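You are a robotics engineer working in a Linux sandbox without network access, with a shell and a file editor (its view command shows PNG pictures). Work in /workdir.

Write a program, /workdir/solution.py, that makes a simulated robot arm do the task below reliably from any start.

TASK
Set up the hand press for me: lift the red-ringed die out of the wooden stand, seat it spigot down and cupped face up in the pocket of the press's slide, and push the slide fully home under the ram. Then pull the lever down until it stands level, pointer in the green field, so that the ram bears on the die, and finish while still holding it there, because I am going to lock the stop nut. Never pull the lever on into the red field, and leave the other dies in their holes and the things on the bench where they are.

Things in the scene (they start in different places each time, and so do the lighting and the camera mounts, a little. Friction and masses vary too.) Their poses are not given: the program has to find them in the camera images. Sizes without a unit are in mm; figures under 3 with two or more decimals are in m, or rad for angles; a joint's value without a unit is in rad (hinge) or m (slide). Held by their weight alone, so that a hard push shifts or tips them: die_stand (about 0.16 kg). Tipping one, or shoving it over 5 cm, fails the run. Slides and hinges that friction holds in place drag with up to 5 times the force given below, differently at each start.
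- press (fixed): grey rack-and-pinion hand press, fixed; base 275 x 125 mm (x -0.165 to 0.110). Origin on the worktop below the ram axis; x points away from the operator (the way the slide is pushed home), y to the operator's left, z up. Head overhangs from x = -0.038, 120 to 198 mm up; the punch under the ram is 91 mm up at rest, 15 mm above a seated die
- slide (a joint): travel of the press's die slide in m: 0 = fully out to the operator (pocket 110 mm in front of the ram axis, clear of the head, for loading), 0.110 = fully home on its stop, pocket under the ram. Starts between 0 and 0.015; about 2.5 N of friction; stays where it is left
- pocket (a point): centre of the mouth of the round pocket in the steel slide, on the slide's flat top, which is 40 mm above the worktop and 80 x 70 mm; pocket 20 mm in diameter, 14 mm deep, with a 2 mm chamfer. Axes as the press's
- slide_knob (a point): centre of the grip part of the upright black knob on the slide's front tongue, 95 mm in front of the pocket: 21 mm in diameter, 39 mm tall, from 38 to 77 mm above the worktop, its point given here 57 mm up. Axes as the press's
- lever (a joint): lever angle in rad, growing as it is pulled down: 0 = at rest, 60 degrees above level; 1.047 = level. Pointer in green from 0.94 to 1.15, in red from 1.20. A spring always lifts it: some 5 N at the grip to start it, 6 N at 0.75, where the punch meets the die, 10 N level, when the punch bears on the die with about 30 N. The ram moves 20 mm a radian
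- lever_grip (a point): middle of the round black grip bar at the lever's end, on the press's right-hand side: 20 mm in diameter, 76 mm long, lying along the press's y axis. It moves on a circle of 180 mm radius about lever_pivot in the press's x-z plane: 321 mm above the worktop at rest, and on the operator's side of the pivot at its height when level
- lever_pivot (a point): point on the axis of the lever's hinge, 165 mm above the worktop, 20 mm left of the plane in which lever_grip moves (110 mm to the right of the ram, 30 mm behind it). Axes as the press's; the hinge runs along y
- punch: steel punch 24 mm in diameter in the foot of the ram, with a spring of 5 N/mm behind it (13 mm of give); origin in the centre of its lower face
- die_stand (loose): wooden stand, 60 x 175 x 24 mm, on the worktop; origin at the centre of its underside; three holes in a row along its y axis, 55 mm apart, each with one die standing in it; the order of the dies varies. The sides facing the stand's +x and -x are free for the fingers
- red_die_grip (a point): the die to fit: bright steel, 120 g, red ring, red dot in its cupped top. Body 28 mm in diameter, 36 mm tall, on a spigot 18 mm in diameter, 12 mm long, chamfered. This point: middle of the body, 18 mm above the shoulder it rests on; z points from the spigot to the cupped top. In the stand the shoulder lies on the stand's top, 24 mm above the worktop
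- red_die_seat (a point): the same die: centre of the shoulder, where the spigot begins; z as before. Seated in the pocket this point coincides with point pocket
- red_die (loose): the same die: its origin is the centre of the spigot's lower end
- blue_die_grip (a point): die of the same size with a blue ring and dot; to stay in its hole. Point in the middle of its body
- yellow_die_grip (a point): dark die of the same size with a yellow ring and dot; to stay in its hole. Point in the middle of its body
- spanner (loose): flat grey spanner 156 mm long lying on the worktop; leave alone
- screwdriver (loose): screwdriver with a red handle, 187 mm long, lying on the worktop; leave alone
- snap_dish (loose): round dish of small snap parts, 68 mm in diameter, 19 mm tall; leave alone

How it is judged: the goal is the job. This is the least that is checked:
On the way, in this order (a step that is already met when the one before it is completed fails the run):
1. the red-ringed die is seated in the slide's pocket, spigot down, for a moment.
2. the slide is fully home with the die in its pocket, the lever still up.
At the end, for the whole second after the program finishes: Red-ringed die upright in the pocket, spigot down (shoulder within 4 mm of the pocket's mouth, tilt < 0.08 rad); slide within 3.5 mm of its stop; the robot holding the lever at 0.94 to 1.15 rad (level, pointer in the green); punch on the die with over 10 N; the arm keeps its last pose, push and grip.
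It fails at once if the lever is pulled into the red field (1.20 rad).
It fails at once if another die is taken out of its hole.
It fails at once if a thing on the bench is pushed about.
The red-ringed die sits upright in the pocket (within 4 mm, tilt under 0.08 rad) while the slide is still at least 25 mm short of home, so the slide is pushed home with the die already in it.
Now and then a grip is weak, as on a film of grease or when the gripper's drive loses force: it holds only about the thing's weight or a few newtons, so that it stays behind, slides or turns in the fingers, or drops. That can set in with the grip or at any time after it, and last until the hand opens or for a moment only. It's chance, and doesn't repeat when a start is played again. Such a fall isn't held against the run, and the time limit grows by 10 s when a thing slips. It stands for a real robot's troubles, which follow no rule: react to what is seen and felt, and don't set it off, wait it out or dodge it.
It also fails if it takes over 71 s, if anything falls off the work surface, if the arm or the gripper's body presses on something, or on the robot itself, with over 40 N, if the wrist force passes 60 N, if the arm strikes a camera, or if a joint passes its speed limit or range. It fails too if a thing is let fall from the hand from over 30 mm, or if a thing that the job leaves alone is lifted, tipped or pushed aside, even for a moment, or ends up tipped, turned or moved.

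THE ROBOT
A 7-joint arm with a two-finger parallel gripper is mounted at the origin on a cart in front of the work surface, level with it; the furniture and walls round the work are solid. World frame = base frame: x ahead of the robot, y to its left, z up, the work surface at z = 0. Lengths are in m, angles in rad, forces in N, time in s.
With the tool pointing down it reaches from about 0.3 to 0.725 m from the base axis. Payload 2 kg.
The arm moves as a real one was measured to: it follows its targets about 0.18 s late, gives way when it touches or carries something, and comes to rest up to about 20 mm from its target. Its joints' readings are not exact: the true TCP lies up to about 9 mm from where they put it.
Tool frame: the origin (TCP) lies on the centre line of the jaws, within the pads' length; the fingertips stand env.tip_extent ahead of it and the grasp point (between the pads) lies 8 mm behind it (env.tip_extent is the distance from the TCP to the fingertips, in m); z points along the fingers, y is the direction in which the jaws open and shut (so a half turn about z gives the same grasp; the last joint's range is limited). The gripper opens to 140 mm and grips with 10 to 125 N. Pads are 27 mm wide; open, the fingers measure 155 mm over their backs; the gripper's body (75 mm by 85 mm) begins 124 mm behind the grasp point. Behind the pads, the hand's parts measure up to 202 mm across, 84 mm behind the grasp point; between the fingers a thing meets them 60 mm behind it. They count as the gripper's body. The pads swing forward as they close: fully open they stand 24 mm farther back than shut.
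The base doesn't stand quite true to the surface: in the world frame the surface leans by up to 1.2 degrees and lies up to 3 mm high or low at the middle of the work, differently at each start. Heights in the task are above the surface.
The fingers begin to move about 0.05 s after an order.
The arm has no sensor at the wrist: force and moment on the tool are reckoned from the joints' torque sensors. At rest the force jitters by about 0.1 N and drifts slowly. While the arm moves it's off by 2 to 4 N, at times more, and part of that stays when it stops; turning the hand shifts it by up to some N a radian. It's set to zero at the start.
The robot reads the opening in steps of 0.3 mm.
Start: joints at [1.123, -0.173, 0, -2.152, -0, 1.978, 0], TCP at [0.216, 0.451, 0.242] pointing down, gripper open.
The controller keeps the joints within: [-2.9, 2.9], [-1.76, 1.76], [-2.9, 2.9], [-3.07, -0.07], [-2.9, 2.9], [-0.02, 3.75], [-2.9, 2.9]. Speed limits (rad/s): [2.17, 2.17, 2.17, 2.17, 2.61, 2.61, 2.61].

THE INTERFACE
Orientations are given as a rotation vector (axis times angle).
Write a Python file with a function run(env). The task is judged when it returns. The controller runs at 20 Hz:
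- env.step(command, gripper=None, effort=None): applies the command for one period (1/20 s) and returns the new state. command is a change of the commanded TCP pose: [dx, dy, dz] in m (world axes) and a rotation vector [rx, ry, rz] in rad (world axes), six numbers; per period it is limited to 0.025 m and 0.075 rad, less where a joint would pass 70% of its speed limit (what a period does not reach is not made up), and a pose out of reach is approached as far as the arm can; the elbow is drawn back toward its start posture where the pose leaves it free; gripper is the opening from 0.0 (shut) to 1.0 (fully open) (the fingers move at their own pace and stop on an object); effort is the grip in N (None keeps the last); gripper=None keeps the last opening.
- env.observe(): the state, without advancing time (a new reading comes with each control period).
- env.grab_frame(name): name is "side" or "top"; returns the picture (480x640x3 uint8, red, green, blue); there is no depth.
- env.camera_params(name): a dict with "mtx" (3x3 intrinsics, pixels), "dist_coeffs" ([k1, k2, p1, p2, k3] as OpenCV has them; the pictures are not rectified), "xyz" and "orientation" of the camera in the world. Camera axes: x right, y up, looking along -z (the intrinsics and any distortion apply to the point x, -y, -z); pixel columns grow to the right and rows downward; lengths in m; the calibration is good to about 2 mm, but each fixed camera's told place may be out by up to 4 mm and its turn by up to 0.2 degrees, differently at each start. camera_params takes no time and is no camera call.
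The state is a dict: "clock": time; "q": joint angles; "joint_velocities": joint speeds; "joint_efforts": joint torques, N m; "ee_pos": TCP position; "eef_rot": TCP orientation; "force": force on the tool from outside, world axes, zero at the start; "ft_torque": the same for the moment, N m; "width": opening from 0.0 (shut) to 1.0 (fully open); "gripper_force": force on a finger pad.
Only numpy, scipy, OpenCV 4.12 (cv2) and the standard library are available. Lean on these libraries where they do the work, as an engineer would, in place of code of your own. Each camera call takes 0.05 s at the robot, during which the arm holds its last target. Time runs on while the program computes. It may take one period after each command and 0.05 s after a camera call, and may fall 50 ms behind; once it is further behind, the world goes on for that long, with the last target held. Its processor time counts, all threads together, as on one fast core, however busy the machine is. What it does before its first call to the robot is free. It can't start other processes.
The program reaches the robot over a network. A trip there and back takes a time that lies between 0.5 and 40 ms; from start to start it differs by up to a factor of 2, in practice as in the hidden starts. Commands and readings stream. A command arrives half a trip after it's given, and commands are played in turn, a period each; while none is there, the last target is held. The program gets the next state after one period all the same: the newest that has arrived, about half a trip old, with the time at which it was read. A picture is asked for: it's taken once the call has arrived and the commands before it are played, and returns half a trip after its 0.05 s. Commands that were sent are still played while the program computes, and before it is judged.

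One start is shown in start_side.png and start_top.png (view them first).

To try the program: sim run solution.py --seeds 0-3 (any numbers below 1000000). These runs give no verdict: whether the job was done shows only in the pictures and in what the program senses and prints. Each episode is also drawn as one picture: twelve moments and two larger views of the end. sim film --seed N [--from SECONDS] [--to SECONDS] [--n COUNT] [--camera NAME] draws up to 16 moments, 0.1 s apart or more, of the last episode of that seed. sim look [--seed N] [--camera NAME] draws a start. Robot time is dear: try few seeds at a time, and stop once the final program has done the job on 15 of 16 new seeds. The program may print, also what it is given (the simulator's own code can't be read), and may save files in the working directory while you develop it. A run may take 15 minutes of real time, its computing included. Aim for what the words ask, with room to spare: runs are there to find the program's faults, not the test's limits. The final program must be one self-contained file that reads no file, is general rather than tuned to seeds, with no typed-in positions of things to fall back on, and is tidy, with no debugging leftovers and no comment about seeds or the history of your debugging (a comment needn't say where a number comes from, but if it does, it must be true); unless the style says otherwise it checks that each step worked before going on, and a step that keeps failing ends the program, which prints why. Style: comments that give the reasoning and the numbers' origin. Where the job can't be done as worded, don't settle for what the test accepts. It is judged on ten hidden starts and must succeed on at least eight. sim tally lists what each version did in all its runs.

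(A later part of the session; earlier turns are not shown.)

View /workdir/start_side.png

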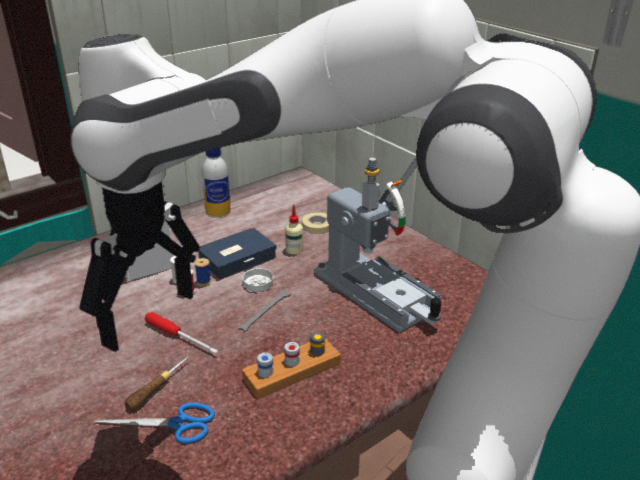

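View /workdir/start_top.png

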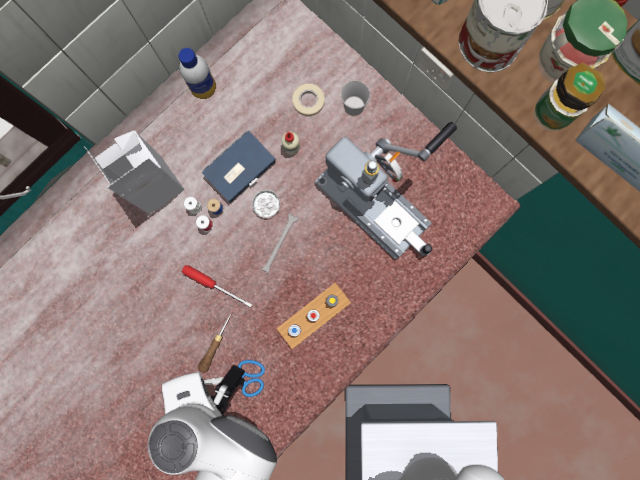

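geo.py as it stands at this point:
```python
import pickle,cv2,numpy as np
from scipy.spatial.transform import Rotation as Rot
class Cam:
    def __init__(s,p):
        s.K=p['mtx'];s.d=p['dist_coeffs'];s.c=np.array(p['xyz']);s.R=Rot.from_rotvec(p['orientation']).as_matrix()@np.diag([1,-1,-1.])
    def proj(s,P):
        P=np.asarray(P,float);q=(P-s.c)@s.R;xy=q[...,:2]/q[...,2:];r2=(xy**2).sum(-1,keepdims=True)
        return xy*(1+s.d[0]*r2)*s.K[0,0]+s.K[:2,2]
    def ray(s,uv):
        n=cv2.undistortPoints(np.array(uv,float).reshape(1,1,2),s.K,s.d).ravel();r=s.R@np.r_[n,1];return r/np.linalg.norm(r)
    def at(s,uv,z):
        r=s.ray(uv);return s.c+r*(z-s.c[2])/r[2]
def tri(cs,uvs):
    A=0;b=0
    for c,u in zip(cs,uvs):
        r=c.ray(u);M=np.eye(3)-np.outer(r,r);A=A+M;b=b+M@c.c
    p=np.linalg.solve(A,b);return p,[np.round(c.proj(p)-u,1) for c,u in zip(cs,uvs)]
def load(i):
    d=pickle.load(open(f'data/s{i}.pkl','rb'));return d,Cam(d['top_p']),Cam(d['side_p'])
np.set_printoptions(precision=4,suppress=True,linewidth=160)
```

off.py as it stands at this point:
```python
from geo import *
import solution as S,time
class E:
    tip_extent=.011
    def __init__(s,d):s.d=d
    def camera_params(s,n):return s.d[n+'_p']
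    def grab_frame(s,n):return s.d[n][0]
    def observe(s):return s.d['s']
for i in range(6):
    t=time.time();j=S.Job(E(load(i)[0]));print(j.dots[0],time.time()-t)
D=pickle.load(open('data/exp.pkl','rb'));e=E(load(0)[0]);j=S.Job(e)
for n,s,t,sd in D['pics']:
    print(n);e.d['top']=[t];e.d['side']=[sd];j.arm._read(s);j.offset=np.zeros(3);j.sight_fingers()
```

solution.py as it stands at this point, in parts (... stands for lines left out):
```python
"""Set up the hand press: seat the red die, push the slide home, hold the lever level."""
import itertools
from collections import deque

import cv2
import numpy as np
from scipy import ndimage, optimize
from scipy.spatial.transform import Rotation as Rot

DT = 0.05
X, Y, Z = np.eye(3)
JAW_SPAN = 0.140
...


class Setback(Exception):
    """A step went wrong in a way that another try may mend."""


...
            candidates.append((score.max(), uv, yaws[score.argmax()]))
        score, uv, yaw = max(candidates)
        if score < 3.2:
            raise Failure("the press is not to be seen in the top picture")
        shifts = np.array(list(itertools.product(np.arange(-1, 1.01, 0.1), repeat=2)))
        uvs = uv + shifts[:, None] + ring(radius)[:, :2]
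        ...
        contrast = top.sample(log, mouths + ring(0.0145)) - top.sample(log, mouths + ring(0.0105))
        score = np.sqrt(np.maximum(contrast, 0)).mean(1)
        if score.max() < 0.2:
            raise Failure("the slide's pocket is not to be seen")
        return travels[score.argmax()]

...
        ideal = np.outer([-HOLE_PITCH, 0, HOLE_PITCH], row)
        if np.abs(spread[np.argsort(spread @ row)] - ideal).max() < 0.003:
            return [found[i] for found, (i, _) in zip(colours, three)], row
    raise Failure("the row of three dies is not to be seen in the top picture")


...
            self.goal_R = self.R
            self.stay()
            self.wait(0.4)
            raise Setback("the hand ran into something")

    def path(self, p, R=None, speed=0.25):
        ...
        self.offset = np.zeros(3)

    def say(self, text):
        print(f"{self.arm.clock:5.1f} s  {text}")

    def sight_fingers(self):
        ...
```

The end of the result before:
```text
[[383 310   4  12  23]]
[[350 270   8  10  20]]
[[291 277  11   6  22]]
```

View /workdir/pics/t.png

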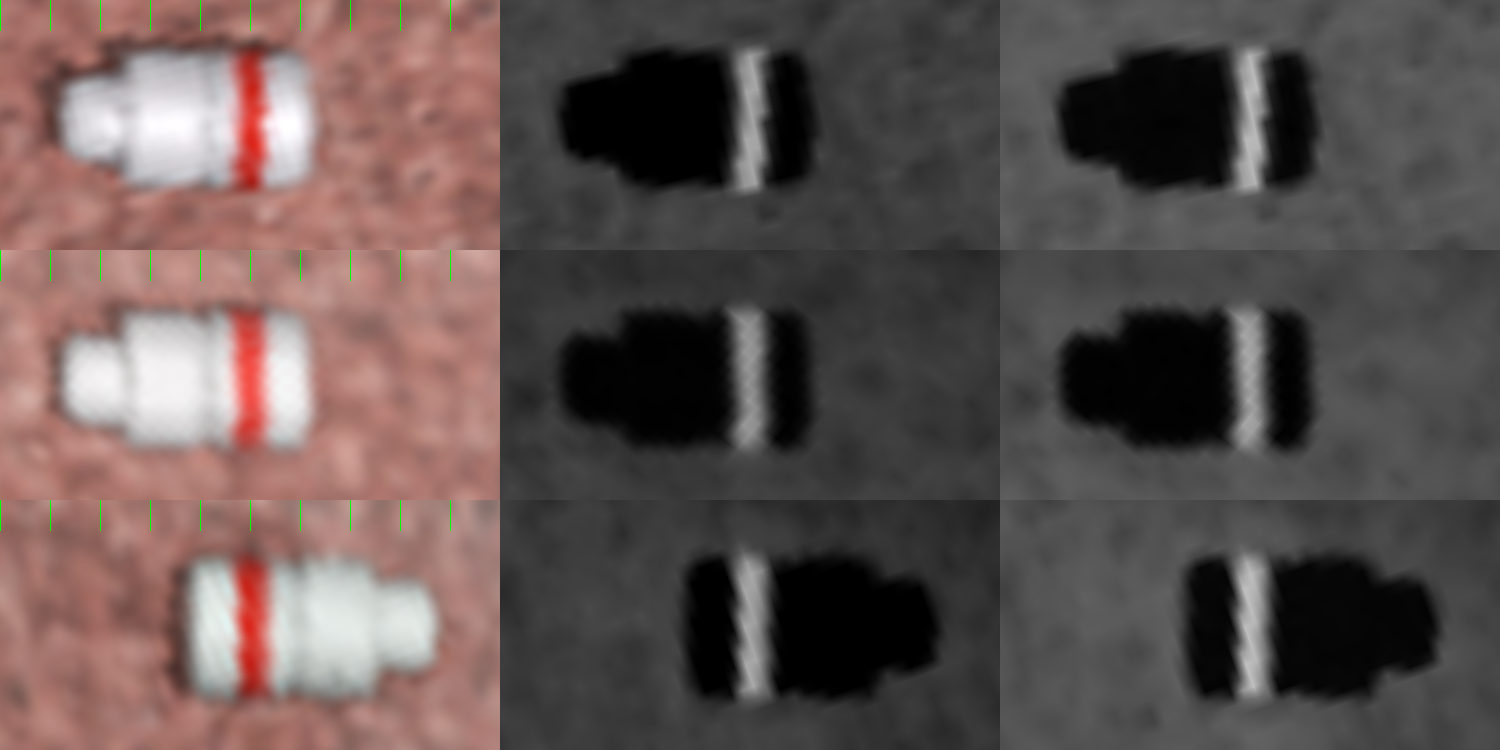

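```bash
cd /workdir; cp solution.py v2_solution.bak; cat > solution.py <<'E'
"""Set up the hand press: seat the red die, push the slide home, hold the lever level.

The press and the dies are found in the top picture. Cameras and joint readings are each out by
several mm, far more than the pocket's 1 mm of play, so the last approach is always made by
comparing two things in the same picture: fingertips with die, die with pocket, pointer with dial.
The hand leans over throughout, which lets the top camera look past the wrist at the fingertips.

Lengths are in m, angles in rad, forces in N. Places are in the frame the top camera gives them in;
adding Job.offset turns one into the arm's reading for that place.
"""
import itertools
from collections import deque, namedtuple

import cv2
import numpy as np
from scipy import ndimage, optimize
from scipy.spatial.transform import Rotation as Rot

DT = 0.05
X, Y, Z = np.eye(3)

# From the task's description.
JAW_SPAN, PAD_WIDTH = 0.140, 0.027
POCKET_Z, SLIDE_TRAVEL, KNOB_AHEAD, KNOB_RADIUS = 0.040, 0.110, 0.095, 0.0105
PIVOT = np.array([0.030, -0.130, 0.165])  # on the hinge, in the plane the grip moves in
LEVER_LENGTH, BAR_DIAMETER, LEVEL, GREEN_MIDDLE = 0.180, 0.020, np.pi / 3, 1.045
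STAND_TOP, HOLE_PITCH = 0.024, 0.055
DIE_RADIUS, DIE_BODY, SPIGOT = 0.014, 0.036, 0.012

# Landmarks the description leaves out, measured in the two cameras' pictures. Press frame:
NUT_Z, NUT_RADIUS = 0.284, 0.013  # yellow ring of the stop nut, on the ram's axis
SCREWS = np.array([[x, y, 0.044] for x in (-0.060, -0.105, -0.150) for y in (-0.050, 0.050)])
DIAL_Y, DIAL_RADIUS, POINTER_RADIUS = -0.051, 0.078, 0.083
# and on a die, from its shoulder:
DOT, RING = 0.035, 0.024

# The hand and wrist fill some 15 degrees round the tool's axis, seen from the fingertips.
LEAN = np.radians(22)
# The description gives no weight of grip for the die; 60 N is 50 times the die's own.
DIE_EFFORT = 60
# Enough to stay shut under the lever's 10 N, while the bar can still turn between the pads.
LEVER_EFFORT = 40
# Height of the TCP when pushing: the fingertips meet the knob (38 to 77 mm) about half way up.
PUSH_Z = 0.064

Die = namedtuple("Die", "shoulder axis")  # the axis points from the spigot to the cup
Grasp = namedtuple("Grasp", "p R opening")


class Failure(Exception):
    """The job cannot go on; the text says why."""


class Setback(Exception):
    """A step went wrong in a way that another try may mend."""


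def unit(v):
    return v / np.linalg.norm(v)


def flat(v):
    return v * [1, 1, 0]


def yawed(v, degrees):
    return Rot.from_euler("z", degrees, degrees=True).apply(v)


def turn(start, end):
    """The rotation vector, in world axes, from one orientation to another."""
    return Rot.from_matrix(end @ start.T).as_rotvec()


def frame(z, y):
    """The orientation with this z axis and, as nearly as can be, this y axis."""
    z = unit(z)
    y = unit(y - (y @ z) * z)
    return np.column_stack([np.cross(y, z), y, z])


def ring(radius):
    angles = np.linspace(0, 2 * np.pi, 24, endpoint=False)
    return radius * np.column_stack([np.cos(angles), np.sin(angles), 0 * angles])


def ease(seconds):
    """Progress from 0 to 1, one value a period, starting and ending at rest."""
    n = int(seconds / DT)
    return 0.5 - 0.5 * np.cos(np.pi * np.arange(1, n + 1) / n)


# ---------------------------------------------------------------------------------------- seeing

class Picture:
    """A frame as maps of brightness and of colour; the colours are ratios, so light matters little."""

    def __init__(self, rgb):
        r, g, b = cv2.split(rgb.astype(np.float32))
        self.value = cv2.max(cv2.max(r, g), b)
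        scale = 1 / (self.value + 10)  # the 10 keeps noise in black parts from counting as colour
        self.red = (r - cv2.max(g, b) - np.maximum(g - b, 0)) * scale  # last term: not wood or orange
        self.green = (g - cv2.max(r, b)) * scale
        self.blue = (b - r) * scale
        self.yellow = (cv2.min(r, g) - b) * scale
        self.saturation = (self.value - cv2.min(cv2.min(r, g), b)) * scale

    def log(self):
        return np.log(self.value + 10)

    def spots(self, colour, size=12):
        """Small patches of a colour, as (centre, spread) in pixels. A die's dot is 6 pixels across."""
        # The levels lie between the paint (red: 0.7) and the reddish worktop (0.3) or the wood.
        level = {"red": 0.45, "green": 0.25, "blue": 0.3, "yellow": 0.5}[colour]
        strength = getattr(self, colour)
        _, labels, stats, _ = cv2.connectedComponentsWithStats((strength > level).astype(np.uint8))
        found = []
        for i in np.flatnonzero((stats[:, 4] >= 8) & (stats[:, 2:4].max(1) <= size)):
            x, y, w, h, _ = stats[i]
            pixels = np.argwhere(labels[y:y + h, x:x + w] == i)[:, ::-1] + [x, y]
            weights = strength[pixels[:, 1], pixels[:, 0]] - 0.8 * level
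            found.append((np.average(pixels, axis=0, weights=weights), np.cov(pixels.T)))
        return found

    def spot_near(self, colour, expected, reach=10):
        """The centre of the spot nearest to a pixel, or None if there is none within reach."""
        near = [uv for uv, _ in self.spots(colour) if np.linalg.norm(uv - expected) < reach]
        return min(near, key=lambda uv: np.linalg.norm(uv - expected), default=None)


class Camera:
    def __init__(self, env, name):
        params = env.camera_params(name)
        self.env, self.name = env, name
        self.K = np.array(params["mtx"], float)
        self.dist = np.array(params["dist_coeffs"], float)
        self.pos = np.array(params["xyz"], float)
        self.R = Rot.from_rotvec(params["orientation"]).as_matrix() @ np.diag([1.0, -1.0, -1.0])

    def look(self):
        return Picture(self.env.grab_frame(self.name))

    def project(self, points):
        local = (np.asarray(points, float) - self.pos) @ self.R
        uv, _ = cv2.projectPoints(local.reshape(-1, 1, 3), np.zeros(3), np.zeros(3), self.K, self.dist)
        return uv.reshape(local.shape[:-1] + (2,))

    def at_height(self, uv, z):
        xy = cv2.undistortPoints(np.array(uv, float).reshape(1, 1, 2), self.K, self.dist).ravel()
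        ray = self.R @ np.append(xy, 1.0)
        return self.pos + ray * (z - self.pos[2]) / ray[2]

    def sample(self, image, points, shift=0):
        uv = self.project(points) + shift
        return ndimage.map_coordinates(image, [uv[..., 1], uv[..., 0]], order=1, mode="nearest")

    def jacobian(self, point):
        """Pixels moved per m."""
        return (self.project(point + 0.001 * np.eye(3)) - self.project(point)).T / 0.001

    def finger_shift(self, tcp, R, gap, tip):
        """How many pixels the black fingertips appear from where they should; None if unclear."""
        zoom, half, reach = 4, 32, 10  # quarter pixels; a template 64 wide; a search of about 20 mm
        corner = self.project(tcp).astype(int) - half
        shape, near_tips = np.zeros((2, 2 * half * zoom, 2 * half * zoom), np.uint8)
        # A finger as the pictures show it: 65 mm long, 6 mm thick at the tip and 11 mm at the root.
        inner = gap / 2 + 0.001
        profile = [(inner, tip), (inner + 0.006, tip), (inner, tip - 0.065), (inner + 0.011, tip - 0.065)]
        for side in (-1, 1):
            finger = np.array([[x * PAD_WIDTH, side * y, z] for x in (-0.5, 0.5) for y, z in profile])
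            outline = (self.project(tcp + finger @ R.T) - corner + 0.5) * zoom - 0.5
            cv2.fillConvexPoly(shape, cv2.convexHull(np.round(outline).astype(np.int32)), 1)
            end = (self.project(tcp + R @ [0, side * inner, tip]) - corner + 0.5) * zoom
            cv2.circle(near_tips, tuple(int(c) for c in end), 10 * zoom, 1, -1)
        # Look for black just inside the outline and none just outside it; a perfect match gives 1.
        kernel = cv2.getStructuringElement(cv2.MORPH_ELLIPSE, (4 * zoom + 1,) * 2)
        inside = (shape - cv2.erode(shape, kernel)) * near_tips
        outside = (cv2.dilate(shape, kernel) - shape) * near_tips
        template = (inside / inside.sum() - outside / outside.sum()).astype(np.float32)
        patch = cv2.getRectSubPix(self.look().value, (2 * (half + reach),) * 2, tuple(corner + half - 0.5))
        patch = cv2.resize(patch, None, fx=zoom, fy=zoom, interpolation=cv2.INTER_LINEAR)
        black = np.clip((np.percentile(patch, 3) + 45 - patch) / 30, 0, 1).astype(np.float32)
        _, match, _, best = cv2.minMaxLoc(cv2.matchTemplate(black, template, cv2.TM_CCORR))
        return np.array(best) / zoom - reach if match > 0.4 else None


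def agreement(contrast):
    """Mean of square roots over the last axis: many faint clues outweigh one shadow's hard edge."""
    return np.sqrt(np.maximum(contrast, 0)).mean(-1)


class Press:
    """The press's pose and its slide's travel, found in a top picture."""

    def __init__(self, top, picture):
        self.top = top
        nut, yaw = self._find_nut_and_heading(picture)
        centre, yaw = self._fit_screws(picture, flat(nut), yaw)
        # The nut stands 240 mm above the rails, so where it appears tells how the worktop leans.
        level, middle = Rot.from_euler("z", yaw).as_matrix(), SCREWS.mean(0)
        self.R = frame(nut - (centre - level @ flat(middle)), level[:, 1])
        self.ahead, self.left, self.up = self.R.T
        self.origin = centre - self.R @ middle
        self.slide = self._fit_pocket(picture)

    def point(self, local):
        return self.origin + np.asarray(local) @ self.R.T

    def local(self, points):
        return (points - self.origin) @ self.R

    def pocket(self):
        return self.point([self.slide - SLIDE_TRAVEL, 0, POCKET_Z])

    def on_lever(self, angle, radius=LEVER_LENGTH, y=PIVOT[1]):
        rise = LEVEL - np.asarray(angle)
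        local = np.broadcast_arrays(PIVOT[0] - radius * np.cos(rise), y, PIVOT[2] + radius * np.sin(rise))
        return self.point(np.stack(local, -1))

    def above_bench(self, uv, height):
        """The point of the top picture's pixel that lies at this height above the leaning worktop."""
        rough = self.top.at_height(uv, height)
        return self.top.at_height(uv, 2 * height - self.local(rough)[2])

    def follow_knob(self, picture):
        """Read the slide's travel off the black knob, which shows even when the pocket is filled."""
        travels = np.arange(-0.004, SLIDE_TRAVEL + 0.008, 0.00025)
        knobs = self.point(np.outer(travels - SLIDE_TRAVEL - KNOB_AHEAD, X) + 0.064 * Z)[:, None]
        log = picture.log()
        score = agreement(self.top.sample(log, knobs + ring(0.015)) - self.top.sample(log, knobs + ring(0.008)))
        if score.max() < 0.55:
            raise Setback("the slide's knob is not to be seen")
        self.slide = travels[score.argmax()]

    def _find_nut_and_heading(self, picture):
        """Of the best yellow rings, take the one with a black grip bar and a grey base in their places."""
        top = self.top
        radius = top.K[0, 0] * NUT_RADIUS / (top.pos[2] - NUT_Z)
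        r = np.hypot(*np.mgrid[-12:13, -12:13])
        on, off = np.abs(r - radius) < 1, (np.abs(r - radius) > 2) & (r < radius + 4.5)
        yellow = np.clip((picture.yellow - 0.1) / 0.2, 0, 1)
        match = cv2.filter2D(yellow, -1, on / on.sum() - 2 * off / off.sum())
        bar = np.array([[-0.06, y, 0.321] for y in np.linspace(-0.10, -0.16, 5)])
        base = np.array([[x, y, 0.04] for x in np.linspace(-0.15, -0.06, 4) for y in (-0.045, 0, 0.045)])
        bench = np.array([[x, y, 0.0] for x in (-0.15, -0.12) for y in (-0.09, 0.08)])
        yaws = np.radians(np.arange(0, 360, 2))
        turns = Rot.from_euler("z", -yaws).as_matrix()
        candidates = []
        for _ in range(3):
            _, peak, _, uv = cv2.minMaxLoc(match)
            cv2.circle(match, uv, 10, -1.0, -1)
            foot = flat(top.at_height(uv, NUT_Z))
            score = ((top.sample(picture.value, foot + bar @ turns) < 100).mean(1)
                     + (top.sample(picture.saturation, foot + base @ turns) < 0.15).mean(1)
                     + (top.sample(picture.saturation, foot + bench @ turns) > 0.15).mean(1))
            score = ndimage.uniform_filter1d(score, 3, mode="wrap") + 2 * peak
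            candidates.append((score.max(), uv, yaws[score.argmax()]))
        score, uv, yaw = max(candidates)
        if score < 3.2:  # the press scores about 4, other yellow things under 3
            raise Failure("the press is not to be seen in the top picture")
        steps = np.linspace(-0.002, 0.002, 21)
        nuts = top.at_height(uv, NUT_Z) + np.array(list(itertools.product(steps, steps, [0])))
        return nuts[top.sample(picture.yellow, nuts[:, None] + ring(NUT_RADIUS)).mean(1).argmax()], yaw

    def _fit_screws(self, picture, foot, yaw):
        """Centre and heading of the six bright screws on the rails, by ever finer searches."""
        log = picture.log()
        specks = cv2.GaussianBlur(log, (0, 0), 0.7) - cv2.GaussianBlur(log, (0, 0), 1.6)
        middle = SCREWS.mean(0)
        centre = foot + Rot.from_euler("z", yaw).apply(middle)
        for reach, swing, n in ((0.012, 0.09, 15), (0.002, 0.015, 9), (0.0005, 0.004, 5)):
            steps = np.linspace(-1, 1, n)
            shifts = reach * np.array(list(itertools.product(steps, steps, [0])))
            turns = Rot.from_euler("z", -yaw - swing * steps).as_matrix()
            score = agreement(self.top.sample(specks, centre + shifts[:, None, None] + (SCREWS - middle) @ turns))
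            i, j = np.unravel_index(score.argmax(), score.shape)
            centre, yaw = centre + shifts[i], yaw + swing * steps[j]
        if score.max() < 0.28:  # a true fit scores over 0.4
            raise Failure("the screws on the press's rails are not to be seen")
        return centre, yaw

    def _fit_pocket(self, picture):
        """The slide's travel, from the pocket's chamfer: a thin dark ring in the bright slide."""
        travels = np.arange(-0.004, 0.020, 0.00025)
        mouths = self.point(np.outer(travels - SLIDE_TRAVEL, X) + POCKET_Z * Z)[:, None]
        log = picture.log()
        score = agreement(self.top.sample(log, mouths + ring(0.0145)) - self.top.sample(log, mouths + ring(0.0105)))
        if score.max() < 0.18:  # a true fit scores over 0.3
            raise Failure("the slide's pocket is not to be seen")
        return travels[score.argmax()]


class Bench:
    """The stand with its dies, and what stands how high around it."""

    def __init__(self, press, picture):
        self.press, self.top, self.first = press, press.top, picture
        self.dots, self.row = self._find_row()
        self.centre = self.dots.mean(0)
        self.hole = self.dots[0] - DOT * press.up

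    def _find_row(self):
        """The red, blue and yellow dots that lie in a row at the holes' pitch, and the row's direction."""
        places = [[self.press.above_bench(uv, STAND_TOP + DOT) for uv, _ in self.first.spots(colour)]
                  for colour in ("red", "blue", "yellow")]
        for three in map(np.array, itertools.product(*places)):
            spread = three - three.mean(0)
            if np.abs(spread).max() < 1.2 * HOLE_PITCH:
                row = np.linalg.svd(spread)[2][0]
                ideal = np.outer([-HOLE_PITCH, 0, HOLE_PITCH], row)
                if np.abs(spread[np.argsort(spread @ row)] - ideal).max() < 0.003:
                    return three, row * np.sign(row @ (self.press.origin - three[0]))
        raise Failure("the row of three dies is not to be seen in the top picture")

    def height(self, points, margin=0.0):
        """How far above the worktop things reach under each point, their outlines grown by margin."""
        x, y, _ = self.press.local(points).T
        along, across = (points - self.centre) @ self.row, (points - self.centre) @ np.cross(Z, self.row)
        pocket = self.press.slide - SLIDE_TRAVEL

        def box(u, v, u_from, u_to, half_v):
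            return (u > u_from - margin) & (u < u_to + margin) & (np.abs(v) < half_v + margin)

        def disc(centre, radius):
            return np.linalg.norm(flat(points - centre), axis=-1) < radius + margin

        # The first that applies counts. Sizes from the description; rails and bed from the pictures.
        parts = [(box(x, y, -0.038, 0.110, 0.058), 0.300),  # head, ram and dial
                 (disc(self.press.point([pocket - KNOB_AHEAD, 0, 0]), 0.013), 0.077),
                 (disc(self.dots[1], DIE_RADIUS) | disc(self.dots[2], DIE_RADIUS), STAND_TOP + DIE_BODY),
                 (box(x, np.abs(y) - 0.049, -0.165, 0, 0.012), 0.044),  # rails
                 (box(x, y, pocket - 0.040, pocket + 0.040, 0.037), POCKET_Z),
                 (box(x, y, pocket - KNOB_AHEAD, pocket, 0.012), 0.032),  # tongue
                 (box(x, y, -0.165, 0.110, 0.0625), 0.020),  # bed
                 (box(along, across, -0.0875, 0.0875, 0.030), STAND_TOP)]
        return np.select(*zip(*parts), default=0.0)

    def has_room(self, grasp):
        """Whether the open hand fits there, clear of press, stand, other dies and steel tools."""
        # Its outline as (half width, stand-off from the pad, place along the tool), tip to wrist.
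        sections = [(0.0135, 0.0, 0.008), (0.0135, 0.007, 0.008), (0.0135, 0.010, -0.025), (0.018, 0.025, -0.055),
                    (0.018, 0.050, -0.092), (0.038, 0.020, -0.132), (0.050, 0.030, -0.230), (0.070, 0.060, -0.300)]
        hand = np.array([[i * w, j * (grasp.opening / 2 + out), z]
                         for w, out, z in sections for i in (-1, 0, 1) for j in (-1, 1)])
        points = grasp.p + hand @ grasp.R.T
        heights = self.press.local(points)[:, 2]
        tips = points[(heights < 0.012) & (self.height(points, 0.008) == 0)]
        on_tool = len(tips) and (self.top.sample(self.first.saturation, tips) < 0.11).any()
        return not on_tool and (heights > self.height(points, 0.002) - 0.001).all()

    def find_red_die(self, picture):
        """The red die wherever it has come to rest: a round dot if it stands, a stripe if it lies."""
        press, top = self.press, self.top
        was_red = cv2.dilate(self.first.red, np.ones((3, 3), np.uint8))
        found = []
        for uv, spread in picture.spots("red", size=16):
            rough = press.above_bench(uv, STAND_TOP + DOT)
            at_hole = np.linalg.norm(rough - self.dots[0]) < 0.02
            is_new = was_red[round(uv[1]), round(uv[0])] < 0.45
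            if (is_new or at_hole) and np.linalg.norm(rough - (self.centre + press.pocket()) / 2) < 0.35:
                steel = (top.sample(picture.saturation, rough + ring(0.009)) < 0.2).mean()
                found.append((steel, uv, spread))
        steel, uv, spread = max(found, key=lambda f: f[0], default=(0, None, None))
        if steel < 0.3:
            raise Failure("the red die is lost: it is not to be seen from above")
        (narrow, wide), directions = np.linalg.eigh(spread)
        if wide < 4 * narrow:
            for socket in (self.hole, press.pocket()):
                shoulder = top.at_height(uv, socket[2] + DOT) - DOT * press.up
                if np.linalg.norm(shoulder - socket) < 0.003:
                    return Die(shoulder, press.up)
            floor = self.height(press.above_bench(uv, 0.06)[None])[0]
            return Die(press.above_bench(uv, floor + SPIGOT + DOT) - DOT * press.up, press.up)
        floor = self.height(press.above_bench(uv, 0.04)[None])[0]
        crest = press.above_bench(uv, floor + 1.8 * DIE_RADIUS)  # the mean height of the visible half ring
        axis = unit(np.cross(top.at_height(uv + directions[:, 1], crest[2]) - crest, press.up))
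        # The ring is 12 mm from the cup and 36 mm from the spigot's end: see on which side steel goes on.
        change = np.minimum(np.abs(picture.log() - self.first.log()), 0.3) - 2 * picture.saturation
        beyond = np.outer(np.linspace(0.016, 0.032, 9), axis)
        if top.sample(change, crest + beyond).mean() > top.sample(change, crest - beyond).mean():
            axis = -axis
        return Die(crest - 0.8 * DIE_RADIUS * press.up - RING * axis, axis)


# ---------------------------------------------------------------------------------------- moving

class Arm:
    """Follows a goal pose to a mm or two, where the bare arm sticks 5 to 10 mm short of it."""

    # The Franka Panda's Denavit-Hartenberg table (a, d, quarter turns of twist) and the distance
    # from its last joint to this gripper's TCP; they reproduce the poses that the arm reports.
    LINKS = [(0, 0.333, 0), (0, 0, -1), (0, 0.316, 1), (0.0825, 0, 1), (-0.0825, 0.384, -1), (0, 0, 1), (0.088, 0, 1)]
    TOOL = 0.340
    # The joints' ranges with room to spare; the sixth stops short of pi, where the wrist is straight.
    LOWEST = np.array([-2.7, -1.6, -2.7, -2.95, -2.4, 0.3, -2.7])
    HIGHEST = np.array([2.7, 1.6, 2.7, -0.7, 2.4, 2.95, 2.7])
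    # The controller drops what exceeds 70 % of the speed limits, so commands stay just under that.
    TOP_SPEED = 0.66 * np.array([2.17] * 4 + [2.61] * 3)
    # The arm acts like springs that pull against dry friction in each joint. The joint springs are
    # assumed; the tool spring and the friction (N m) come from a fit to recorded moves. Only part of
    # the friction is made up for, because too much would make the arm hunt.
    JOINT_SPRING = np.diag([40.0, 30, 50, 25, 35, 25, 10])
    TOOL_SPRING = np.diag([200.0] * 3 + [12.0] * 3)
    FRICTION = np.array([0.37, 0.77, 0.35, 0.70, 0.70, 0.65, 0.50]) * [0.45, 0.75, 0.45, 0.75, 0.6, 0.75, 0.75]
    LAG = 5  # periods from a command to its reading: the arm's 0.18 s and the network

    def __init__(self, env):
        self.env = env
        self._read(env.observe())
        self.felt = self.force  # smoothed
        self.sent, self.sent_R = self.p, self.R
        self.opening = self.effort = None
        self.bias = np.zeros(6)  # what the steady load (sag, the die, the lever) takes
        self.goal_R = self.R
        self.stay()

    def _read(self, state):
        self.p = np.array(state["ee_pos"])
        self.R = Rot.from_rotvec(state["eef_rot"]).as_matrix()
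        self.q = np.array(state["q"])
        self.force = np.array(state["force"])
        self.gap = state["width"] * JAW_SPAN
        self.clock = state["clock"]

    def kinematics(self, q):
        """The TCP's position, orientation and Jacobian."""
        R, p, joints = np.eye(3), np.zeros(3), []
        for (a, d, twist), angle in zip(self.LINKS, q):
            c, s, straight = np.cos(angle), np.sin(angle), 1 - abs(twist)
            p = p + R @ [a, -twist * d, straight * d]
            R = R @ [[c, -s, 0], [s * straight, c * straight, -twist], [s * twist, c * twist, straight]]
            joints.append((R[:, 2], p))
        axes, places = np.array(joints).transpose(1, 0, 2)
        p = p + self.TOOL * R[:, 2]
        return p, R, np.hstack([np.cross(axes, p - places), axes]).T

    def posture(self, p, R):
        """Joint angles for a pose, the elbow up as the controller keeps it; None if out of reach."""
        q = np.array([np.arctan2(p[1], p[0]), 0.2, 0, -2.0, 0, 2.2, 0])
        q[6] = turn(self.kinematics(q)[1], R) @ -Z
        free = [0, 1, 3, 4, 5, 6]
        for _ in range(30):
            at, at_R, J = self.kinematics(q)
            error = np.r_[p - at, turn(at_R, R)]
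            if np.abs(error).max() < 0.001:
                q[6] = (q[6] + np.pi) % (2 * np.pi) - np.pi
                return q if ((q > self.LOWEST) & (q < self.HIGHEST)).all() else None
            step = np.linalg.lstsq(J[:, free], error, rcond=None)[0]
            q[free] += step / max(1, np.abs(step).max() / 0.4)
        return None

    def stay(self):
        """Make the place the hand has got to its goal."""
        self.goal = self.p
        self.past = deque([(self.goal, self.goal_R)] * self.LAG, maxlen=self.LAG)

    def tick(self, p=None, R=None, yields=None, learn=True):
        """One period toward a goal. Errors along yields are let be; learn=False freezes the bias."""
        p = self.goal if p is None else p
        R = self.goal_R if R is None else R
        due, due_R = self.past[0]
        error = np.r_[due - self.p, turn(self.R, due_R)]
        if yields is not None:
            error[:3] -= (error[:3] @ yields) * yields
        velocity = np.r_[p - self.goal, turn(self.goal_R, R)] / DT
        J = self.kinematics(self.q)[2]
        inverse = np.linalg.pinv(J)
        # Stretch the springs by each joint's friction in the direction in which that joint has to go.
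        # These gains were chosen on the fitted model, for the smallest error without hunting.
        sense = np.clip(inverse @ (error + 0.18 * velocity) / 0.005, -1, 1)
        friction = J @ np.linalg.solve(self.JOINT_SPRING + J.T @ self.TOOL_SPRING @ J, self.FRICTION * sense)
        if learn:  # hardly at speed, where the error is mostly one of timing
            haste = np.linalg.norm(self.past[1][0] - due) / DT / 0.08
            self.bias = self.bias + 0.07 * error / (1 + haste ** 2)
        extra = self.bias + friction + 0.3 * error
        self.goal, self.goal_R = p, R
        self.past.append((p, R))
        step = np.r_[p + extra[:3] - self.sent, turn(self.sent_R, Rot.from_rotvec(extra[3:]).as_matrix() @ R)]
        step /= max(1, np.linalg.norm(step[:3]) / 0.024, np.linalg.norm(step[3:]) / 0.074,
                    np.abs(inverse @ step / DT / self.TOP_SPEED).max())
        self.sent, self.sent_R = self.sent + step[:3], Rot.from_rotvec(step[3:]).as_matrix() @ self.sent_R
        self._read(self.env.step(step, self.opening, self.effort))
        self.felt = self.felt + 0.4 * (self.force - self.felt)

    def wait(self, seconds):
        for _ in range(round(seconds / DT)):
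            self.tick(learn=False)

    def relax(self, bias=np.zeros(6)):
        """Stop pushing: stay here, with the bias of a free hand."""
        self.bias = bias
        self.stay()
        self.wait(0.25)

    def _follow(self, poses, check):
        # Turning the hand shifts the force reading by up to about 12 N; much more is a collision.
        free = self.felt
        for pose in poses:
            self.tick(*pose)
            if np.linalg.norm(self.felt - free) > 22:
                self.goal_R = self.R
                self.relax()
                raise Setback("the hand ran into something")
            if check:
                check()

    def move(self, p, R=None, speed=0.25, check=None):
        """Go in a straight line, turning the short way; speed is the peak."""
        start, start_R = self.goal, self.goal_R
        spin = np.zeros(3) if R is None else turn(start_R, R)
        seconds = np.pi / 2 * max(np.linalg.norm(p - start) / speed, np.linalg.norm(spin) / 0.85, 0.3)
        self._follow(((start + u * (p - start), Rot.from_rotvec(u * spin).as_matrix() @ start_R)
                      for u in ease(seconds)), check)

    def swing(self, p, R, check=None):
        """Like move, but turning as the joints would, which keeps a large turn within their ranges."""
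        start, first, last = self.goal, self.posture(self.goal, self.goal_R), self.posture(p, R)
        if first is None or last is None:
            return self.move(p, R, check=check)
        seconds = np.pi / 2 * max(np.linalg.norm(p - start) / 0.3, np.abs(last - first).max() / 1.3, 0.3)
        self._follow(((start + u * (p - start), self.kinematics(first + u * (last - first))[1])
                      for u in ease(seconds)), check)

    def settle(self, tolerance, timeout=1.2):
        close = 0
        for _ in range(int(timeout / DT)):
            self.tick()
            close = close + 1 if np.linalg.norm(self.goal - self.p) < tolerance else 0
            if close == 3:
                return

    def order_jaws(self, gap, effort=None):
        self.opening, self.effort = gap / JAW_SPAN, effort

    def jaws(self, gap, effort=None):
        """Order an opening and wait until the fingers have stopped (they read in 0.3 mm steps)."""
        self.order_jaws(gap, effort)
        gaps = []
        while len(gaps) < 5 or (abs(gaps[-1] - gaps[-3]) > 0.0004 and len(gaps) < 40):
            self.wait(DT)
            gaps.append(self.gap)

    def press_on(self, direction, distance, force, brisk_for=0.0):
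        """Go on until the hand stands still against this force, then relax; tell where it got to.

        It creeps, but for the first brisk_for m. The arm gives some 2 mm per N, so force builds slowly.
        """
        start, free, free_bias = self.p, self.felt, self.bias
        trail = deque([-1.0] * 5 + [0.0], maxlen=6)
        while trail[-1] < distance and (self.goal - self.p) @ direction < 0.07:
            speed = 0.07 if trail[-1] < brisk_for else 0.025
            self.tick(self.goal + direction * speed * DT, yields=direction)
            trail.append((self.p - start) @ direction)
            stalled = trail[-1] - trail[0] < 0.0012
            if (free - self.felt) @ direction > (force if stalled else force + 5):
                break
        reached = self.p
        self.relax(free_bias)
        return reached


# --------------------------------------------------------------------------------------- the job

class Job:
    def __init__(self, env):
        self.tip = env.tip_extent
        self.arm = Arm(env)
        self.lookout = self.arm.p, self.arm.R  # from the start pose the arm hides none of the work
        self.top, self.side = Camera(env, "top"), Camera(env, "side")
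        picture = self.top.look()
        self.press = Press(self.top, picture)
        self.bench = Bench(self.press, picture)
        self.side_shift = self.register_side()
        self.offset = np.zeros(3)
        self.fingers_sighted = False
        self.held_width = self.dot_in_hand = self.axis_in_hand = None

    def say(self, text):
        print(f"{self.arm.clock:5.1f} s  {text}")

    def register_side(self):
        """The pixel shift that makes the side camera agree with the top one about the dies' dots."""
        picture, shifts = self.side.look(), []
        for colour, expected in zip(("blue", "yellow"), self.side.project(self.bench.dots[1:])):
            uv = picture.spot_near(colour, expected, reach=9)
            if uv is not None:
                shifts.append(uv - expected)
        return np.mean(shifts, 0) if shifts else None

    def sight_fingers(self):
        """Correct the offset by where the cameras see the fingertips."""
        arm = self.arm
        tcp = arm.p - self.offset
        tip = self.tip - 0.024 * (arm.gap / JAW_SPAN) ** 2.5  # the pads swing back on an arc, 24 mm in all
        rows, shifts = [30 * np.eye(3)], [np.zeros(3)]  # a weak pull to no change, for what is not seen
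        for camera, known in ((self.top, np.zeros(2)), (self.side, self.side_shift)):
            shift = camera.finger_shift(tcp, arm.R, arm.gap, tip)
            if shift is not None and known is not None:
                rows.append(camera.jacobian(tcp))
                shifts.append(shift - known)
            elif camera is self.top:
                return self.say("the fingertips are unclear from above; going by the arm's readings")
        self.offset = self.offset - np.linalg.lstsq(np.vstack(rows), np.concatenate(shifts), rcond=None)[0]

    def leaning(self, heading, lean, flip=1):
        """The hand with its fingers pointing down and toward heading, and its jaws level."""
        up = self.press.up
        right = unit(np.cross(heading, up))
        return frame(np.sin(lean) * np.cross(up, right) - np.cos(lean) * up, flip * right)

    def feasible(self, grasp):
        return (self.bench.has_room(grasp) and self.arm.posture(grasp.p, grasp.R) is not None
                and self.arm.posture(grasp.p + 0.08 * Z, grasp.R) is not None)

    # ---- step 1: the die into the pocket

    def load_die(self):
        """Seat the die, fetching it again from wherever it ends up if it slips."""
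        die = Die(self.bench.hole, self.press.up)
        for _ in range(4):
            try:
                if not self.is_seated(die):
                    self.pick(die)
                    self.seat()
                self.go_behind_knob()
                self.check_seated()
                return self.say("the red die is seated")
            except Setback as why:
                self.say(f"{why}; looking for the die")
                die = self.look_for_die()
        raise Failure("the red die could not be seated in four tries")

    def is_seated(self, die):
        return np.linalg.norm(die.shoulder - self.press.pocket()) < 0.003

    def look_for_die(self):
        arm = self.arm
        arm.relax(arm.bias)
        arm.jaws(self.held_width + 0.02 if self.held_width else 0.06)
        arm.move(flat(arm.goal) + max(arm.goal[2], 0.16) * Z)  # over the knob and the other dies
        arm.swing(*self.lookout)
        picture = self.top.look()
        self.press.follow_knob(picture)
        return self.bench.find_red_die(picture)

    def check_held(self):
        # The pads read 1 to 3 mm under a thing's size, the more the harder they squeeze.
        if not -0.006 < self.arm.gap - self.held_width < 0.003:
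            raise Setback("the die is not between the fingers")

    def take(self, grasp, width, feel_floor=False):
        """Come down on a grasp from above and close on a thing this wide."""
        arm, up = self.arm, self.press.up
        arm.order_jaws(grasp.opening)
        if arm.goal[2] > 0.15 and self.fingers_sighted:  # on the way back, cross the other dies high up
            arm.swing(grasp.p + 0.10 * up + self.offset, grasp.R)
        arm.swing(grasp.p + 0.05 * up + self.offset, grasp.R)
        arm.settle(0.002)
        if not self.fingers_sighted:
            self.sight_fingers()
            self.fingers_sighted = True
            arm.move(grasp.p + 0.04 * up + self.offset)
        if feel_floor:
            arm.move(grasp.p + 0.012 * up + self.offset, speed=0.07)
            arm.settle(0.002, 0.6)
            floor = arm.press_on(-up, 0.02, 4)
            arm.move(grasp.p + self.offset + ((floor - grasp.p - self.offset) @ up + 0.0025) * up)
        else:
            arm.move(grasp.p + self.offset, speed=0.07)
        arm.settle(0.0012)
        arm.jaws(0, DIE_EFFORT)
        self.held_width = width
        self.check_held()
        arm.stay()

    def pick(self, die):
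        """Take the die so that it can be held upright, and lift it clear."""
        arm, up = self.arm, self.press.up
        standing = die.axis @ up > 0.5
        if standing:
            grasp = self.standing_grasp(die)
        else:
            if self.lying_grasp(die) is None:
                die = self.lay_in_the_open(die)
            grasp = self.lying_grasp(die)
        if grasp is None:
            raise Failure("there is no room for the fingers round the red die")
        self.take(grasp, 2 * DIE_RADIUS, feel_floor=not standing)
        # The jaws centre the die between them; across the pads it stays as it was.
        self.axis_in_hand = unit(arm.R.T @ die.axis * [1, 0, 1])
        self.dot_in_hand = arm.R.T @ (die.shoulder + DOT * die.axis + self.offset - arm.p) * [1, 0, 1]
        # At 115 mm the spigot passes 20 mm over the other dies.
        rise = max(0.115 - self.press.local(grasp.p)[2], 0.04)
        arm.move(arm.goal + rise * up, speed=0.09, check=self.check_held)

    def standing_grasp(self, die):
        """Jaws across the stand's row if there is room. 21 mm up, the fingertips clear the stand by 6."""
        first = self.bench.row
        for heading in [first] + [yawed(self.press.ahead, a) for a in (0, -30, 30, -60, 60, -90)]:
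            for opening in (0.060, 0.042):
                grasp = Grasp(die.shoulder + 0.021 * die.axis, self.leaning(heading, LEAN), opening)
                if self.feasible(grasp):
                    return grasp
        return None

    def lying_grasp(self, die):
        """Fingers at 45 degrees toward the spigot: then they are at 45 degrees when it stands, too."""
        # The fingertips' lower corners are 17 mm below the TCP; this keeps them 2.5 mm off the floor,
        # and 6 mm off the slide once the die is seated.
        p = die.shoulder + 0.023 * die.axis + (0.020 - DIE_RADIUS) * self.press.up
        grasps = (Grasp(p, self.leaning(-die.axis, np.pi / 4, flip), 0.046) for flip in (-1, 1))
        return next(filter(self.feasible, grasps), None)

    def lay_in_the_open(self, die):
        """Move a lying die that cannot be stood up from where it is to between stand and press."""
        arm, press, up = self.arm, self.press, self.press.up
        middle = (self.bench.centre + 0.0875 * self.bench.row + press.point([-0.11, 0.0625, 0])) / 2
        middle = middle + (DIE_RADIUS - press.local(middle)[2]) * up
        # The spigot toward the far side, so that the hand can lean toward the robot to take it again.
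        places = (Die(middle + ahead * press.ahead, unit(np.cross(up, yawed(press.left, angle))))
                  for ahead in (0, -0.02, 0.02) for angle in (0, -20, 20, -40, 40))
        place = next(filter(self.lying_grasp, places), None)
        if place is None:
            raise Failure("there is no free place to lay the red die down")
        carry = frame(up, place.axis) @ frame(up, die.axis).T
        # Take it across the body, or end to end if its side lies against something.
        ways = [(0.016, 0, 2 * DIE_RADIUS), (0.012, 90, DIE_BODY + SPIGOT)]
        for (along, angle, width), lean, flip in itertools.product(ways, (0, 0.35, -0.35), (1, -1)):
            R = self.leaning(yawed(die.axis, angle), lean, flip)
            reach = self.tip * np.cos(lean) + PAD_WIDTH / 2 * np.sin(abs(lean))
            grasp = Grasp(die.shoulder + along * die.axis + (reach + 0.0025 - DIE_RADIUS) * up, R, width + 0.014)
            down = Grasp(place.shoulder + carry @ (grasp.p - die.shoulder), carry @ R, grasp.opening)
            if self.feasible(grasp) and self.feasible(down):
                break
        else:
            raise Failure("there is no room for the fingers round the fallen red die")
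        self.say("the die lies awkwardly; laying it in the open first")
        self.take(grasp, width, feel_floor=True)
        arm.move(flat(arm.goal) + 0.105 * Z, check=self.check_held)
        arm.swing(flat(down.p + self.offset) + 0.105 * Z, down.R, check=self.check_held)
        arm.move(down.p + 0.012 * up + self.offset, speed=0.15, check=self.check_held)
        arm.settle(0.003, 0.6)
        arm.press_on(-up, 0.02, 4)
        arm.jaws(grasp.opening)
        arm.move(arm.goal + 0.07 * up)
        # It may roll when let go, so look again from where the hand will come down on it.
        grasp = self.lying_grasp(place)
        arm.swing(grasp.p + 0.06 * up + self.offset, grasp.R)
        return self.bench.find_red_die(self.top.look())

    def red_dot(self, expected):
        """Where the red dot is, taken to be at the expected height; None if it is not seen there."""
        uv = self.top.look().spot_near("red", self.top.project(expected))
        return None if uv is None else self.top.at_height(uv, expected[2])

    def seat(self):
        """Bring the held die over the pocket, aim by its dot, press it in and let go."""
        arm, press, up = self.arm, self.press, self.press.up
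        seated = press.pocket() + DOT * up
        # The hand leans away from the press's head. A die picked up lying makes it lean by 45 degrees;
        # turning it 38 degrees from the line to the robot then keeps the wrist bent.
        was_standing = -self.axis_in_hand[2] > np.cos(np.radians(35))
        heading = press.ahead if was_standing else yawed(flat(seated), 38)
        R = frame(up, np.sign(self.axis_in_hand[0]) * np.cross(heading, up)) @ frame(self.axis_in_hand, Y).T

        def tcp(height):
            return seated + height * up - R @ self.dot_in_hand + self.offset

        (arm.move if was_standing else arm.swing)(tcp(0.055), R, check=self.check_held)
        arm.move(tcp(0.036), speed=0.06, check=self.check_held)
        arm.settle(0.002)
        expected = arm.p + arm.R @ self.dot_in_hand - self.offset
        dot = self.red_dot(expected)
        if dot is not None:
            self.offset = self.offset + expected - dot
        for _ in range(3):
            arm.move(tcp(2 * SPIGOT), speed=0.06, check=self.check_held)
            arm.settle(0.0015, 0.8)
            height = (arm.press_on(-up, 0.04, 5) - tcp(0)) @ up
            self.check_held()
            dot = self.red_dot(seated)
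            # Stopping high means that the spigot stands on the slide or that the die has slid down in
            # the fingers. The chamfers catch 4 mm, so a dot nearer than 3 mm means the latter.
            if dot is None or np.linalg.norm(dot - seated) < (0.005 if height < 0.005 else 0.003):
                break
            self.say(f"the spigot missed the pocket by {1000 * np.linalg.norm(dot - seated):.0f} mm; aiming again")
            standing = self.top.at_height(self.top.project(dot), seated[2] + SPIGOT)
            self.dot_in_hand = arm.R.T @ (standing + self.offset - arm.p)
        arm.jaws(0.05)
        arm.move(arm.goal + 0.055 * up - 0.02 * press.ahead, speed=0.15)

    def check_seated(self):
        """With the hand out of the way, see that the dot is over the pocket and as low as it should be."""
        picture = self.top.look()
        self.press.follow_knob(picture)  # seating the die may have nudged the slide
        seated = self.press.pocket() + DOT * self.press.up
        uv = picture.spot_near("red", self.top.project(seated))
        if uv is None or np.linalg.norm(self.top.at_height(uv, seated[2]) - seated) > 0.003:
            raise Setback("the die is not in the pocket")
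        if self.side_shift is not None:  # a die perched on its spigot shows 5 pixels higher
            expected = self.side.project(seated) + self.side_shift
            uv = self.side.look().spot_near("red", expected)
            if uv is not None and expected[1] - uv[1] > 3:
                raise Setback("the die has not gone down into the pocket")

    # ---- step 2: the slide home

    def go_behind_knob(self):
        """Shut fingers, their 27 mm width across the slide's way, make a flat pusher for the round knob."""
        arm, press = self.arm, self.press
        R = frame(np.sin(LEAN) * press.ahead - np.cos(LEAN) * press.up, -press.ahead)
        behind = press.slide - SLIDE_TRAVEL - KNOB_AHEAD - 0.04
        arm.swing(press.point([behind, 0, 0.115]) + self.offset, R)
        arm.order_jaws(0, DIE_EFFORT)
        arm.move(press.point([behind, 0, PUSH_Z]) + self.offset, speed=0.12)
        arm.settle(0.003, 0.6)

    def push_slide(self):
        arm, press = self.arm, self.press
        # The leaning fingers touch the knob 10 mm ahead of the TCP.
        home = press.point([-KNOB_AHEAD - KNOB_RADIUS - 0.010, 0, PUSH_Z]) + self.offset
        for force in (15, 20, 25):  # the slide drags with up to 12.5 N
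            way = (home - arm.p) @ press.ahead
            arm.press_on(press.ahead, way + 0.01, force, brisk_for=way - 0.025)  # no jolt at the stop
            arm.move(arm.goal - 0.075 * press.ahead + 0.03 * press.up, speed=0.15)
            press.follow_knob(self.top.look())
            short = SLIDE_TRAVEL - press.slide
            if short < 0.0022:  # the knob is found to about 1 mm
                return self.say(f"the slide is home (seen {1000 * short:+.1f} mm from its stop)")
            self.say(f"the slide is {1000 * short:.1f} mm short of home")
            self.go_behind_knob()
        raise Failure("the slide does not go home")

    # ---- step 3: the lever level

    def lever_pose(self, angle):
        """The hand on the bar, with the upper pad bearing the lever's spring on its face."""
        press = self.press
        lean = np.radians(40 + 15 * angle / LEVEL)
        jaw = np.cos(lean) * press.ahead + np.sin(lean) * press.up
        # 30 degrees off the line from the robot keeps the wrist bent, and off the wall beside the press.
        heading = yawed(flat(press.on_lever(0)), 30)
        R = frame(np.cross(np.cross(Z, heading), jaw), -jaw)
        return press.on_lever(angle) + 0.015 * R[:, 2] + self.offset, R  # bar 26 mm behind the tips

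    def felt_angle(self):
        """The lever's angle at which its bar lies midway between the pads, wherever along them."""
        arm = self.arm
        return optimize.minimize_scalar(
            lambda a: ((self.press.on_lever(a) + self.offset - arm.p) @ arm.R[:, 1]) ** 2,
            bounds=(-0.3, 1.5), method="bounded").x

    def sight_dial(self):
        """The pixel shift of the dial's green field in the side picture; None if the arm hides it."""
        expected = self.side.project(self.press.on_lever(GREEN_MIDDLE, DIAL_RADIUS, DIAL_Y))
        uv = self.side.look().spot_near("green", expected)
        return None if uv is None else uv - expected

    def seen_angle(self, shift):
        """The angle that the orange pointer shows against the green field; None if it is hidden."""
        if shift is None:
            return None
        picture = self.side.look()
        orange = np.float32((picture.yellow > 0.22) & (picture.green < -0.15) & (picture.saturation > 0.6))
        angles = np.arange(0.6, 1.4, 0.01)
        pointers = self.press.on_lever(angles[:, None], POINTER_RADIUS, np.linspace(-0.052, -0.068, 6))
        hits = self.side.sample(orange, pointers, shift).mean(1)
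        return hits @ angles / hits.sum() if hits.max() > 0.4 else None

    def lead_lever(self, angle, free):
        """One period with the lever's goal at angle, giving 1 mm per N to forces along the pads."""
        p, R = self.lever_pose(angle)
        load = self.arm.felt - free
        self.arm.tick(p + 0.001 * (load - (load @ R[:, 1]) * R[:, 1]), R)

    def pull_lever(self, free, shift):
        arm = self.arm

        def lead(angle):
            self.lead_lever(angle, free)
            if abs(arm.gap - BAR_DIAMETER) > 0.007:
                raise Setback("the fingers have lost their hold on the lever")
            if np.linalg.norm(arm.felt - free) > 32:
                raise Setback("the lever is blocked")

        # The hand gives way to the spring and so trails its goal: it nears level from above, slowly.
        for u in ease(4.0):
            lead(u * LEVEL)
        goal, last = LEVEL, np.inf
        for _ in range(12):
            for _ in range(10):
                lead(goal)
            felt, seen = self.felt_angle(), self.seen_angle(shift)
            # The pointer decides, unless it is so far from the hand's own account as to be misread.
            by_pointer = seen is not None and abs(seen - felt) < 0.1
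            angle = seen if by_pointer else felt
            if abs(angle - LEVEL) < 0.025 and abs(felt - last) < 0.012:
                return self.say(f"holding the lever at {angle:.2f} rad by {'its pointer' if by_pointer else 'feel'}"
                                f" (hand: {felt:.2f} rad, {np.linalg.norm(arm.felt - free):.0f} N)")
            goal, last = LEVEL + felt - angle, felt
        raise Setback("the lever does not come to rest level")

    def hold_lever(self):
        arm = self.arm
        for _ in range(3):
            p, R = self.lever_pose(0)
            arm.order_jaws(0.065)
            arm.move(p - 0.09 * R[:, 2], R)  # far enough back for the upper finger to pass the bar
            free, free_bias = arm.felt, arm.bias
            try:
                arm.move(p, speed=0.12)
                arm.settle(0.002, 0.8)
                free, shift = arm.felt, self.sight_dial()
                arm.jaws(0, LEVER_EFFORT)
                return self.pull_lever(free, shift)
            except Setback as why:
                self.say(f"{why}; taking a new hold")
            # Pulling on with gaping jaws would drive the lever into the red when they shut again.
            # So let it up first if it is still between them, and only then open the hand.
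            if arm.gap > BAR_DIAMETER / 2:
                angle = np.clip(self.felt_angle(), 0, LEVEL)
                for u in ease(0.3 + 2 * angle):
                    arm.bias = arm.bias + 0.06 * (free_bias - arm.bias)
                    self.lead_lever((1 - u) * angle, free)
                arm.relax(free_bias)
                arm.jaws(0.065)
            arm.relax(free_bias)
            arm.move(arm.goal - 0.09 * arm.R[:, 2])
        raise Failure("the lever could not be held level in three tries")


def run(env):
    try:
        job = Job(env)
        job.load_die()
        job.push_slide()
        job.hold_lever()
    except (Failure, Setback) as why:
        print(f"Stopped: {why}")
E
cat > off.py <<'E'
from geo import *
import solution as S,time,glob
class E:
    tip_extent=.011
    def __init__(s,D):s.D=D;s.im={'top':D['pics'][0][2],'side':D['pics'][1][2]}
    def camera_params(s,n):return s.D[n+'_p']
    def grab_frame(s,n):return s.im[n]
    def observe(s):return s.D['pics'][0][1]
if __name__=='__main__':
  for f in sorted(glob.glob('data/drop/r*.pkl')):
    D=pickle.load(open(f,'rb'));t=time.time();j=S.Job(E(D));t1=time.time()
    g=j.standing_grasp(S.Die(j.bench.hole,j.press.up));print(f,round(t1-t,2),round(time.time()-t1,3),g.opening,j.arm.posture(g.p,g.R),j.arm.posture(*j.lookout))
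    pic=S.Picture(D['pics'][-2][2])
    try:
        j.press.follow_knob(pic);die=j.bench.find_red_die(pic);print('  ',die,j.is_seated(die),j.press.slide)
        if die.axis[2]<.5:
            g=j.lying_grasp(die);print('   lying',g and j.arm.posture(g.p,g.R))
            t=time.time();print('   ',[(a,int(j.lying_grasp(S.Die(die.shoulder,S.yawed(S.X*-1,a))) is not None)) for a in range(-180,180,20)],time.time()-t)
    except Exception as e:print('  ',repr(e))
E
python3 off.py
```

```text
data/drop/r10740.pkl 0.2 0.011 0.06 [ 0.8611  0.1601  0.     -2.3419 -0.5826  2.3681  2.1333] [ 1.123  -0.1706  0.     -2.1534  0.      1.978   0.    ]
   Die(shoulder=array([0.3958, 0.3113, 0.0204]), axis=array([-0.0112,  0.0084,  0.9999])) False 0.005250000000000008
data/drop/r17127.pkl 0.21 0.011 0.06 [ 0.9505  0.304   0.     -2.1202 -0.4625  2.209   2.2835] [ 1.1229 -0.1706  0.     -2.1534  0.0001  1.978   0.    ]
   Die(shoulder=array([0.4222, 0.1379, 0.0113]), axis=array([-0.282 , -0.9594,  0.0107])) False 0.009750000000000012
   lying [-0.145   0.0779  0.     -2.6927  1.3427  2.3522  0.5138]
    [(-180, 0), (-160, 0), (-140, 1), (-120, 1), (-100, 1), (-80, 1), (-60, 1), (-40, 1), (-20, 1), (0, 0), (20, 0), (40, 0), (60, 1), (80, 1), (100, 1), (120, 1), (140, 1), (160, 0)] 0.1685009002685547
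data/drop/r25094.pkl 0.16 0.008 0.06 [ 0.7519  0.1353  0.     -2.3459 -0.5189  2.346   2.1612] [ 1.123  -0.1706  0.     -2.1534  0.      1.978   0.    ]
   Die(shoulder=array([0.4805, 0.2049, 0.016 ]), axis=array([ 0.6273, -0.7786, -0.0148])) False 0.009500000000000012
   lying None
    [(-180, 0), (-160, 0), (-140, 0), (-120, 1), (-100, 1), (-80, 1), (-60, 1), (-40, 1), (-20, 1), (0, 1), (20, 0), (40, 0), (60, 1), (80, 1), (100, 1), (120, 1), (140, 0), (160, 0)] 0.1566309928894043
data/drop/r58584.pkl 0.21 0.007 0.06 [ 0.7328  0.1288  0.     -2.3912 -0.6317  2.4345  2.0281] [ 1.123  -0.1706  0.     -2.1535  0.      1.978  -0.    ]
   Die(shoulder=array([0.5467, 0.07  , 0.052 ]), axis=array([-0.0061,  0.0082,  0.9999])) False 0.04175000000000004
data/drop/r6532.pkl 0.16 0.008 0.06 [ 0.6937  0.1074  0.     -2.3943 -0.5785  2.4207  2.0434] [ 1.123  -0.1706  0.     -2.1534  0.      1.978   0.    ]
   Die(shoulder=array([0.5989, 0.0338, 0.04  ]), axis=array([-0.0003, -0.0184,  0.9998])) True 0.0032500000000000064
data/drop/r66547.pkl 0.17 0.011 0.06 [ 0.6654  0.208   0.     -2.2616 -0.5727  2.4108  1.9202] [ 1.123  -0.1706  0.     -2.1534  0.      1.9779  0.    ]
   Die(shoulder=array([0.4778, 0.2635, 0.0265]), axis=array([ 0.0154, -0.0028,  0.9999])) False 0.0015000000000000048
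data/drop/r86481.pkl 0.14 0.007 0.06 [ 0.9569  0.228   0.     -2.1889 -0.422   2.214   2.279 ] [ 1.123  -0.1706  0.     -2.1534  0.      1.9779 -0.    ]
   Die(shoulder=array([0.6101, 0.047 , 0.04  ]), axis=array([ 0.0106, -0.0119,  0.9999])) True 0.00725000000000001
data/drop/r90219.pkl 0.14 0.008 0.06 [ 0.9719  0.3231  0.     -2.0654 -0.372   2.1205  2.4119] [ 1.123  -0.1706  0.     -2.1535  0.      1.978   0.    ]
   Die(shoulder=array([0.4973, 0.3059, 0.012 ]), axis=array([-0.9383,  0.3459,  0.0008])) False 0.00825000000000001
   lying [ 0.8745  0.3184  0.     -2.3386 -1.385   2.3945 -0.7198]
    [(-180, 0), (-160, 0), (-140, 0), (-120, 0), (-100, 0), (-80, 1), (-60, 1), (-40, 1), (-20, 1), (0, 1), (20, 0), (40, 0), (60, 1), (80, 1), (100, 0), (120, 0), (140, 0), (160, 0)] 0.23400044441223145
```

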